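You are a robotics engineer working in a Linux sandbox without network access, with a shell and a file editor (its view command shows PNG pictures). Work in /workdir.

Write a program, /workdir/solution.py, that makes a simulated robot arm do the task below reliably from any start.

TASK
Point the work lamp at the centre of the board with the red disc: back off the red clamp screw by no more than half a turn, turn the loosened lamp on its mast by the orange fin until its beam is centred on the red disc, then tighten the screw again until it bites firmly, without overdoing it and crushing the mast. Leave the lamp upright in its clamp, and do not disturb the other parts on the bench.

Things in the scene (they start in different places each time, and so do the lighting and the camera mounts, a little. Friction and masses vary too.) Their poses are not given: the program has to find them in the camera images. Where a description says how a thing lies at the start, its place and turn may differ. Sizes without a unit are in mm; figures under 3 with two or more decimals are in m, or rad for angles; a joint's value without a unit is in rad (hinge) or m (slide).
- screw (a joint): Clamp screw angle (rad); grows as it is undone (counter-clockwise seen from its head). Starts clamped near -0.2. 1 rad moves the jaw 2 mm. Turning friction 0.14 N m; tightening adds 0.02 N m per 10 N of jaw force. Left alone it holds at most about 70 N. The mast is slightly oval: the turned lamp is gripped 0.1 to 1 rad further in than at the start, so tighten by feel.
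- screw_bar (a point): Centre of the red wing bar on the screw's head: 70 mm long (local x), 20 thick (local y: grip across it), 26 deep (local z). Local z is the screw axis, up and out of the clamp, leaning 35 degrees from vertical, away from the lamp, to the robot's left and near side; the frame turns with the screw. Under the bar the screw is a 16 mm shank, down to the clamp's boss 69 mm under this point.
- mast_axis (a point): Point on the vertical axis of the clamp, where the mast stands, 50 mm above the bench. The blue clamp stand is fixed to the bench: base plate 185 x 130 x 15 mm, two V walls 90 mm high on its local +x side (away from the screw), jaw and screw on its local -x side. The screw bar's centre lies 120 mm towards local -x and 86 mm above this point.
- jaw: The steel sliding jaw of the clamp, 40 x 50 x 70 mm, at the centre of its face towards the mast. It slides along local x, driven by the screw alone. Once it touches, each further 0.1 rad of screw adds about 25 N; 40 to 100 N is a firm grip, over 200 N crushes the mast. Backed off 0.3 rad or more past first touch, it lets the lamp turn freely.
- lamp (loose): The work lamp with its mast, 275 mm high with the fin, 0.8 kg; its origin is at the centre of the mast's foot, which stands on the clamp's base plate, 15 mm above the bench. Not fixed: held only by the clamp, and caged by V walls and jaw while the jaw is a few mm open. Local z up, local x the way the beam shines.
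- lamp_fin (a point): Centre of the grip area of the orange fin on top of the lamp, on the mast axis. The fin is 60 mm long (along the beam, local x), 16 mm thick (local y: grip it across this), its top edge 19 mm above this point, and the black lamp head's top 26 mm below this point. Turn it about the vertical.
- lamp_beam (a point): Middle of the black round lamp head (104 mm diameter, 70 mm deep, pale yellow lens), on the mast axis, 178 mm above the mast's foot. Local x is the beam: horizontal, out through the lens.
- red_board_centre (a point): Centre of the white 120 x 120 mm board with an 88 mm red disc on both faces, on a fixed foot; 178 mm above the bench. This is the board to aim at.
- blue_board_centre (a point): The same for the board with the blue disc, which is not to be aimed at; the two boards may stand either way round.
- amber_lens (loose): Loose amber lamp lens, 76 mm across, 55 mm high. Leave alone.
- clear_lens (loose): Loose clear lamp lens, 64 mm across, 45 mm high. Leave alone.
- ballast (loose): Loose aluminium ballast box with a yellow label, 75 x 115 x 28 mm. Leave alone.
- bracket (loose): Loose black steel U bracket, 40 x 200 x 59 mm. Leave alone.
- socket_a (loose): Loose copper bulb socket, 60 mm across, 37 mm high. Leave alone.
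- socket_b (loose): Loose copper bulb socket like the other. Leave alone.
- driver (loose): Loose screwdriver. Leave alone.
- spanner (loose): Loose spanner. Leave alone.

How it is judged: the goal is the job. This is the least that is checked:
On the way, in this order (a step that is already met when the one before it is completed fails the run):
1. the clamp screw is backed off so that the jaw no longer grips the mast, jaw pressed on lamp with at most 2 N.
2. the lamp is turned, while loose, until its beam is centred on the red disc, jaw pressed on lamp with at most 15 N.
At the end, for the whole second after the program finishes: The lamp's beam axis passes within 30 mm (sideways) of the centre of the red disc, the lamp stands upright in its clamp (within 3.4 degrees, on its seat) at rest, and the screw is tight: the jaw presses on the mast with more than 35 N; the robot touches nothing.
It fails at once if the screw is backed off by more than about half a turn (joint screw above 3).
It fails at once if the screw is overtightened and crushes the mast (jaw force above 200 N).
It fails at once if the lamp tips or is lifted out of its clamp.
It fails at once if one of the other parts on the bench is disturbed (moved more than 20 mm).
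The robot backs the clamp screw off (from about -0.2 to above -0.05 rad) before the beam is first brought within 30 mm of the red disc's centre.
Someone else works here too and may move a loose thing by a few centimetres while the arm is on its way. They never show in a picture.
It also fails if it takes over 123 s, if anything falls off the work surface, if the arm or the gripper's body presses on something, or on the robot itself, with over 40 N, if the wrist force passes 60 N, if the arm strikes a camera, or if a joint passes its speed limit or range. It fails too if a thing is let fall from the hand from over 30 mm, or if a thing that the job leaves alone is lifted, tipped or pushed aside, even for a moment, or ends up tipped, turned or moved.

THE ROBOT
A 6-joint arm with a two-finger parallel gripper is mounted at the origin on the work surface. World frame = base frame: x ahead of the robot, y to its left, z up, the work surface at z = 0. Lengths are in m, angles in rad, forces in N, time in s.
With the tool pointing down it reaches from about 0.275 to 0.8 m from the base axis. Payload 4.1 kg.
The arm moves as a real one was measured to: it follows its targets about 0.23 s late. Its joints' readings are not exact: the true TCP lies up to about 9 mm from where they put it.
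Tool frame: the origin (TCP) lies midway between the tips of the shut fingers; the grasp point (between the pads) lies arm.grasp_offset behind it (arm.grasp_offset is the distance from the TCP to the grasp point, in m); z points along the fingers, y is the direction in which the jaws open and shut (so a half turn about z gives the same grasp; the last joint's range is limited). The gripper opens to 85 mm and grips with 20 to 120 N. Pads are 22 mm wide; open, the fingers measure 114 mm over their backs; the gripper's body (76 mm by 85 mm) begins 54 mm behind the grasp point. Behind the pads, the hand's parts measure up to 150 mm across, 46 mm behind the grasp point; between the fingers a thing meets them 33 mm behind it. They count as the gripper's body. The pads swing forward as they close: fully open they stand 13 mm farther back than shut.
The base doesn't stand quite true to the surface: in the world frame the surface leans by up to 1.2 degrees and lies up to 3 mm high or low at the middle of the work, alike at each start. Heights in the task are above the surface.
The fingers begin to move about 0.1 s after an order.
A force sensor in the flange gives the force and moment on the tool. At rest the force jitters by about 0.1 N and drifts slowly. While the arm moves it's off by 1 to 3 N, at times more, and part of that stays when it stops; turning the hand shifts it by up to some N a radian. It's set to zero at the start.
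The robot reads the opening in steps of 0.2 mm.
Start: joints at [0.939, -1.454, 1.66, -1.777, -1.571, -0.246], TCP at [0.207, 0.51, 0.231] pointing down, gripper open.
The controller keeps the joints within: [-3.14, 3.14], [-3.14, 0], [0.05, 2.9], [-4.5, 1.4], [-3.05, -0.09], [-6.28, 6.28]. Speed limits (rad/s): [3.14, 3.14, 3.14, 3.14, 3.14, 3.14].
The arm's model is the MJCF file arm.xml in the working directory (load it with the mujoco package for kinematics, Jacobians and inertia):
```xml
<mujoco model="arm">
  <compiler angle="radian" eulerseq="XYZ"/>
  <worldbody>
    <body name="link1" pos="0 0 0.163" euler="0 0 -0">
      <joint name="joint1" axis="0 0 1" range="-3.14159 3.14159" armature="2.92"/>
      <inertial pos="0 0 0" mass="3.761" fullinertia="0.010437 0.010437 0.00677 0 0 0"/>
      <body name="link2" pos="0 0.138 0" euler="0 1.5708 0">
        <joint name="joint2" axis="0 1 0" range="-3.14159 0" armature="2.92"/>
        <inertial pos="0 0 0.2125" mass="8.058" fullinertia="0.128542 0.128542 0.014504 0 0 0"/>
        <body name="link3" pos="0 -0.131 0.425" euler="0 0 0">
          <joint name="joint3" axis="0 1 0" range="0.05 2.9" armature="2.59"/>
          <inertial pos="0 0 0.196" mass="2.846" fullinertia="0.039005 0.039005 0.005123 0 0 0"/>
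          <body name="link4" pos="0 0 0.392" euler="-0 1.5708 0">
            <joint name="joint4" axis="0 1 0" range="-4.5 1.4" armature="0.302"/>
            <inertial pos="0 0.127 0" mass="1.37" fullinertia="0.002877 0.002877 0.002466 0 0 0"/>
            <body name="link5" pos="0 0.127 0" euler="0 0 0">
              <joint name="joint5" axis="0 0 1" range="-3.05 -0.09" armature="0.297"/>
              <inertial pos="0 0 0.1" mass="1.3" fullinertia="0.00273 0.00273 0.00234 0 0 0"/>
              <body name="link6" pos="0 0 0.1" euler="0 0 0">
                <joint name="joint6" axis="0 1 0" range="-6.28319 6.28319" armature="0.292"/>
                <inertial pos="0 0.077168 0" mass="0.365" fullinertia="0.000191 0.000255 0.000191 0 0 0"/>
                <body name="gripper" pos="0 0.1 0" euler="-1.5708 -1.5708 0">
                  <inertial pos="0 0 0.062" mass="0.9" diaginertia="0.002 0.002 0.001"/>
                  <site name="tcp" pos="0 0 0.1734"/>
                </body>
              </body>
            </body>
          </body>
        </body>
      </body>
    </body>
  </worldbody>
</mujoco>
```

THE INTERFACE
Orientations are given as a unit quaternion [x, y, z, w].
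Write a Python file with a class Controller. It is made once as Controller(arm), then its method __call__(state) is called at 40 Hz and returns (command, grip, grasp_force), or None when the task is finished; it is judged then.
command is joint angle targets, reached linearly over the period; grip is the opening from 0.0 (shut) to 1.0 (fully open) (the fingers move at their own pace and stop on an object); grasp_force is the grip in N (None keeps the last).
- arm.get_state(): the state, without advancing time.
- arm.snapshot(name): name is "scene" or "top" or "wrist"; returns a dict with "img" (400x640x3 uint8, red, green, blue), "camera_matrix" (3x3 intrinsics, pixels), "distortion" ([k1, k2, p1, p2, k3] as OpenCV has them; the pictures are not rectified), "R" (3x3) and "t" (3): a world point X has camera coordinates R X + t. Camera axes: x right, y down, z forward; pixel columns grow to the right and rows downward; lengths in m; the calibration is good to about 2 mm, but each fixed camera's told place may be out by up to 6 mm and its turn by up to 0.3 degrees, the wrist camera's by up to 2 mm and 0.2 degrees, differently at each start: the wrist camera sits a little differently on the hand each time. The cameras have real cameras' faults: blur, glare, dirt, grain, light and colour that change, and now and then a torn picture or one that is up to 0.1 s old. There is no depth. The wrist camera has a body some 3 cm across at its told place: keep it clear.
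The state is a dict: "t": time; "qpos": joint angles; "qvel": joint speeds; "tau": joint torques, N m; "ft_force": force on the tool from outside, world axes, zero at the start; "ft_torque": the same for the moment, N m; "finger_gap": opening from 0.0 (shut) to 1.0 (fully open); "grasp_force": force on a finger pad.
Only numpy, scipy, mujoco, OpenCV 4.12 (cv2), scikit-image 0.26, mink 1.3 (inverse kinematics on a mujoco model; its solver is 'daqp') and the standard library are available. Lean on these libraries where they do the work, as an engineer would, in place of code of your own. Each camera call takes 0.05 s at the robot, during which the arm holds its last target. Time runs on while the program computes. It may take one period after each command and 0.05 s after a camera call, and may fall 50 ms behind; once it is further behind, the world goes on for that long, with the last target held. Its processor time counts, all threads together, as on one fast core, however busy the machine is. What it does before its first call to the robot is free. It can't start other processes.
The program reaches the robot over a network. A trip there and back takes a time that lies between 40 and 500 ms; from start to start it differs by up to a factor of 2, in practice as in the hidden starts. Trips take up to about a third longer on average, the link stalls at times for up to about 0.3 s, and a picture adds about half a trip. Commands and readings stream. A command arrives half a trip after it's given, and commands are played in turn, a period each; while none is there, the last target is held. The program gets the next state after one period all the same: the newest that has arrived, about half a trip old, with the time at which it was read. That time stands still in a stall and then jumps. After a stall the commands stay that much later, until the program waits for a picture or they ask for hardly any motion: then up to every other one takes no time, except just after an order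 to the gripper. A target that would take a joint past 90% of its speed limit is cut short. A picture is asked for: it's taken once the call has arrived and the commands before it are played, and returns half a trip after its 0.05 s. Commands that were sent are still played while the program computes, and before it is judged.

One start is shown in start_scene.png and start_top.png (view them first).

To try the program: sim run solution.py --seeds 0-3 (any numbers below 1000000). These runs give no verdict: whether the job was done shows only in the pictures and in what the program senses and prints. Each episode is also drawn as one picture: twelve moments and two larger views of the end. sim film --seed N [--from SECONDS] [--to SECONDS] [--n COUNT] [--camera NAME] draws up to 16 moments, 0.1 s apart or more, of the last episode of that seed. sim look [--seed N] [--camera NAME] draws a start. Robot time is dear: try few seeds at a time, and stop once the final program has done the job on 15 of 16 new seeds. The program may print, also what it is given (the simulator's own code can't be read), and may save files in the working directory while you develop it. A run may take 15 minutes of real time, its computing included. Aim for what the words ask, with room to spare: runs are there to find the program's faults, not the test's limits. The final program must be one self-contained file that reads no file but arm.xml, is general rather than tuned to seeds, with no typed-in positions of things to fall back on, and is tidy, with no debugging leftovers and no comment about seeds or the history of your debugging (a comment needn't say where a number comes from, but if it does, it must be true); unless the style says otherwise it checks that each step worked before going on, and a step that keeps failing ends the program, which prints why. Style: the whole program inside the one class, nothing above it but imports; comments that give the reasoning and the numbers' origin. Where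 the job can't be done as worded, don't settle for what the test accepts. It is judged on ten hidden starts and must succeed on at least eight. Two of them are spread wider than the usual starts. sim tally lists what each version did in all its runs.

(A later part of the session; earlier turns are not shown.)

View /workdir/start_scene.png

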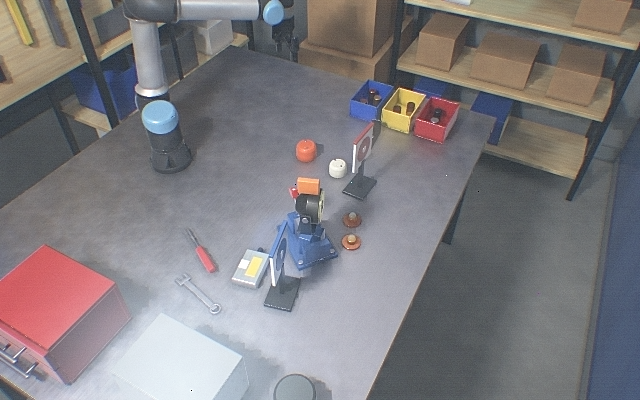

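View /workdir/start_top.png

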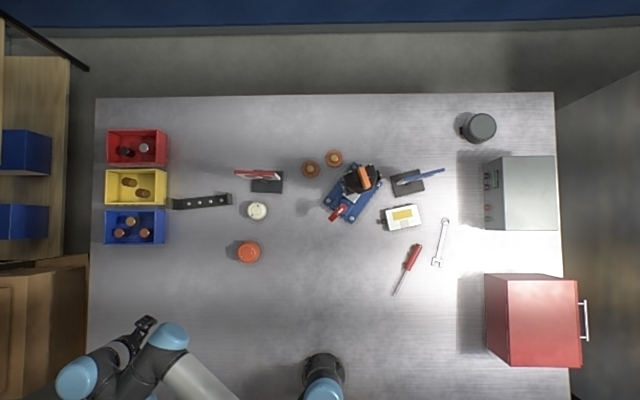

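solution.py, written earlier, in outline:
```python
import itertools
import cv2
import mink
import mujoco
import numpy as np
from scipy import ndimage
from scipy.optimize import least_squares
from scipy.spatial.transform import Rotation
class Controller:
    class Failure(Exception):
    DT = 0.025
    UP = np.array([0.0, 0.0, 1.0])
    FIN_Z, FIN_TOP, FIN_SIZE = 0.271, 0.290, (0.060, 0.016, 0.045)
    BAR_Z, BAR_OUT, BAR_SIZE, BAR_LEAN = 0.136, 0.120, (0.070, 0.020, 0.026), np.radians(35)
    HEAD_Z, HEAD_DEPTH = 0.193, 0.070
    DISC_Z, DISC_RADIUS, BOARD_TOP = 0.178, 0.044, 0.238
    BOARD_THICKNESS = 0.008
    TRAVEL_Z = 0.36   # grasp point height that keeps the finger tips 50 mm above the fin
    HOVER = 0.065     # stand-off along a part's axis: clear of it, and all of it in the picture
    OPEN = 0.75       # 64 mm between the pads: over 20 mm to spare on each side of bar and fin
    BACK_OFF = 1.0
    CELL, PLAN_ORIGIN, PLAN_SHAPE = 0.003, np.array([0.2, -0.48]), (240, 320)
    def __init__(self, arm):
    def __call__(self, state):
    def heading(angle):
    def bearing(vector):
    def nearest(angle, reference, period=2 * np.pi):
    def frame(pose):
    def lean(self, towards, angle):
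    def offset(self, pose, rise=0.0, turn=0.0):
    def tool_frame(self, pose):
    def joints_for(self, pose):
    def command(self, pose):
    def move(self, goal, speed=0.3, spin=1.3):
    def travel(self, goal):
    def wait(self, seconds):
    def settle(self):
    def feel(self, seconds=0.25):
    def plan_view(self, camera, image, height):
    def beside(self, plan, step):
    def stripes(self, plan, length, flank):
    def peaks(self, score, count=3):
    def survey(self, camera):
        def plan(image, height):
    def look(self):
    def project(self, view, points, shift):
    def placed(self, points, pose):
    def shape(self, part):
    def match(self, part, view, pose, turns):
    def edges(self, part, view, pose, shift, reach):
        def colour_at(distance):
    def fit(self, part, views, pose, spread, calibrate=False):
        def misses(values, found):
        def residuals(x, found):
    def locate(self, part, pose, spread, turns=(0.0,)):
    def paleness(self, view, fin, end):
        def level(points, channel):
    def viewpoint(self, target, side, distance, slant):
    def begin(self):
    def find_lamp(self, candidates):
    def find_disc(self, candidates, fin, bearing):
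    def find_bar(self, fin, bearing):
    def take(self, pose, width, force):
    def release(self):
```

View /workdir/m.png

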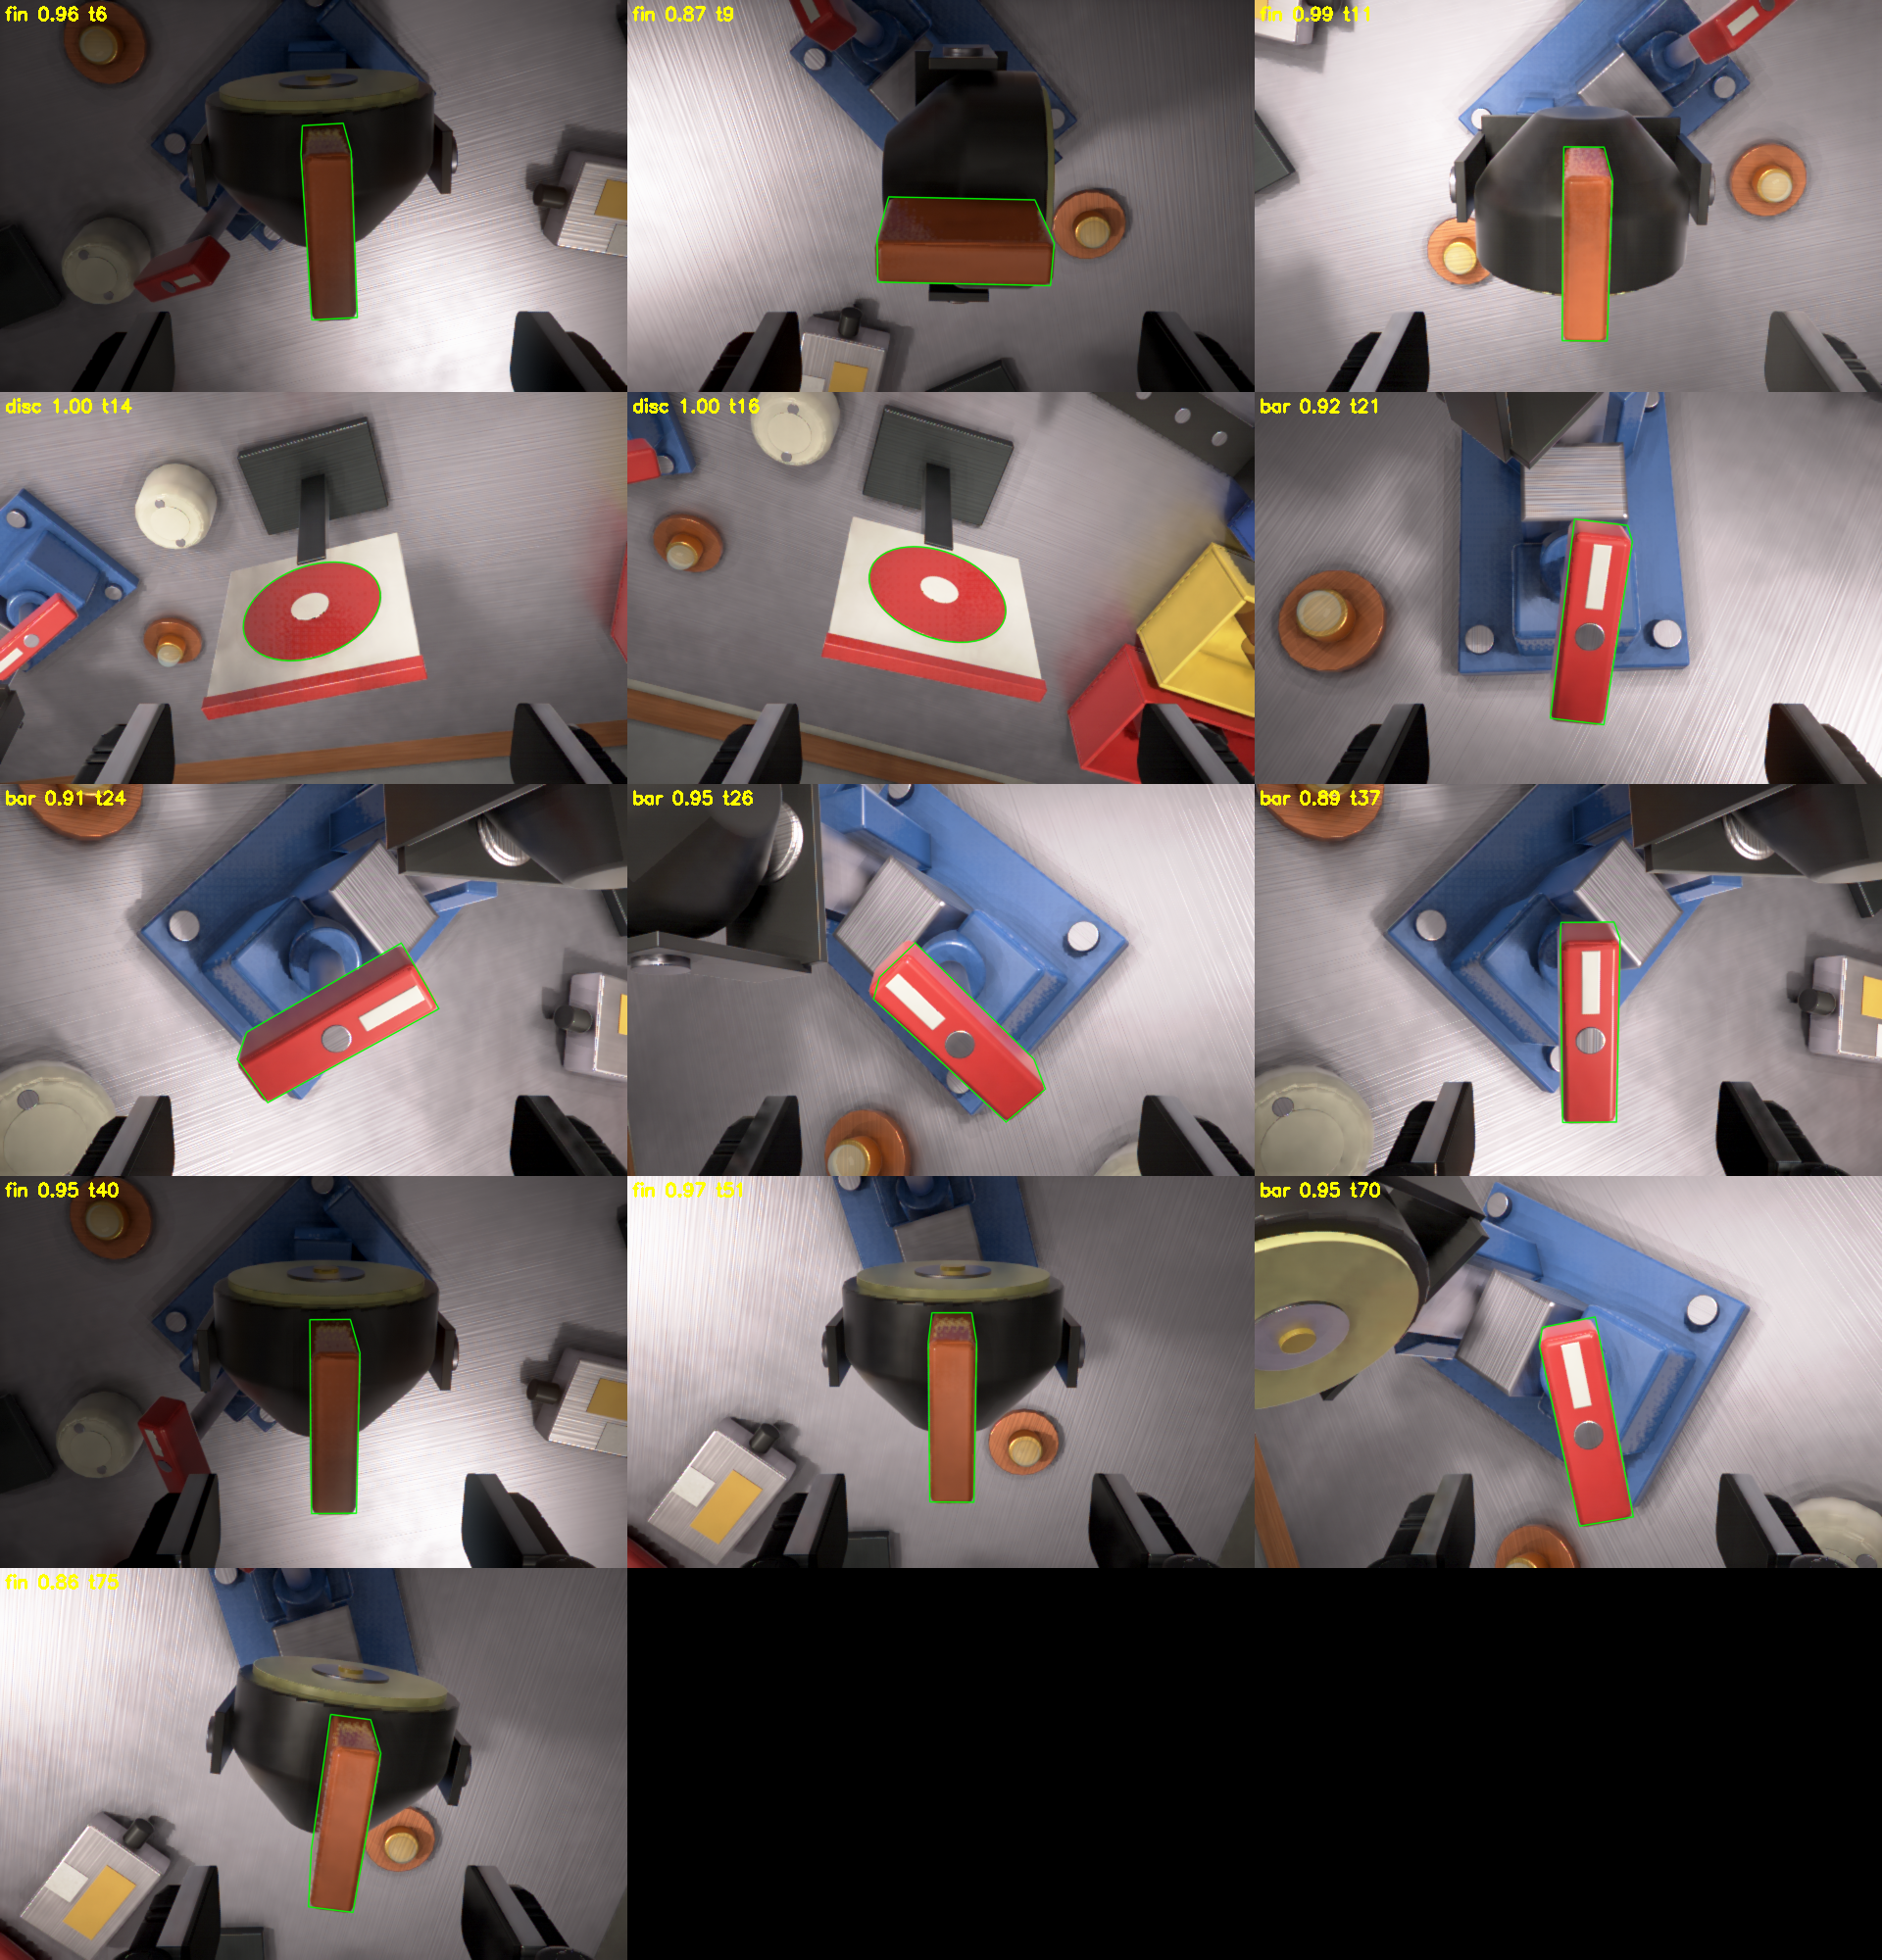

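```bash
cd /workdir; cat > plot.py <<'E'
import sys,pickle,cv2,numpy as np,mujoco
from solution import Controller
c=Controller(None)
def load(f):
    L,F,S=pickle.load(open(f,'rb'))
    m=mujoco.MjModel.from_xml_path('arm.xml'); d=mujoco.MjData(m); Rs=[];P=[]
    for q in L[:,7:13]:
        d.qpos[:]=q; mujoco.mj_kinematics(m,d); Rs.append(d.site_xmat[0].reshape(3,3).copy()); P.append(d.site_xpos[0].copy())
    return L,np.array(Rs),np.array(P)
def panel(t,ys,name,W=1800,H=230):
    im=np.full((H,W,3),255,np.uint8); ys=np.array(ys); lo,hi=ys.min(),ys.max()+1e-9
    X=lambda t_:(60+(t_-t[0])/(t[-1]-t[0])*(W-70)); Y=lambda y:H-10-(y-lo)/(hi-lo)*(H-20)
    st=10**np.floor(np.log10((hi-lo)/2.5)); st*= 1 if (hi-lo)/st<10 else 2 if (hi-lo)/st<20 else 5
    for y in np.arange(np.ceil(lo/st)*st,hi,st): cv2.line(im,(55,int(Y(y))),(W,int(Y(y))),(220,)*3); cv2.putText(im,'%.3g'%round(y,5),(2,int(Y(y))+4),0,.4,(0,0,0))
    for x in np.arange(np.ceil(t[0]),t[-1],2): cv2.line(im,(int(X(x)),0),(int(X(x)),H),(220,)*3); cv2.putText(im,'%d'%x,(int(X(x)),H-2),0,.4,(0,0,0))
    for y,col in zip(ys,[(0,0,255),(0,150,0),(255,0,0),(0,0,0)]): cv2.polylines(im,[np.c_[X(t),Y(y)].astype(np.int32)],False,col,1,cv2.LINE_AA)
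    cv2.putText(im,name,(70,15),0,.5,(0,0,0)); return im
if __name__=='__main__':
    L,R,P=load(sys.argv[1]); k=(L[:,0]>float(sys.argv[2]))&(L[:,0]<float(sys.argv[3])); L,R=L[k],R[k]; t=L[:,0]
    T=np.einsum('nij,ni->nj',R,L[:,16:19])
    cv2.imwrite('p.png',np.vstack([panel(t,[L[:,6],L[:,12]],'q6'),panel(t,L[:,13:16].T,'F world'),panel(t,L[:,16:19].T,'M world'),panel(t,[T[:,2]],'Mz tool',H=400),panel(t,[L[:,25]*85,L[:,26]],'gap, gf'),panel(t,[L[:,33]],'tau6')]))
E
python plot.py d/r_2221159.pkl 20 72; sim film --seed 4 --from 52 --to 70 --n 12
```

View /workdir/p.png

View /workdir/pics/film_3_4.png

```text
picture: /workdir/pics/part_0_4.png
```

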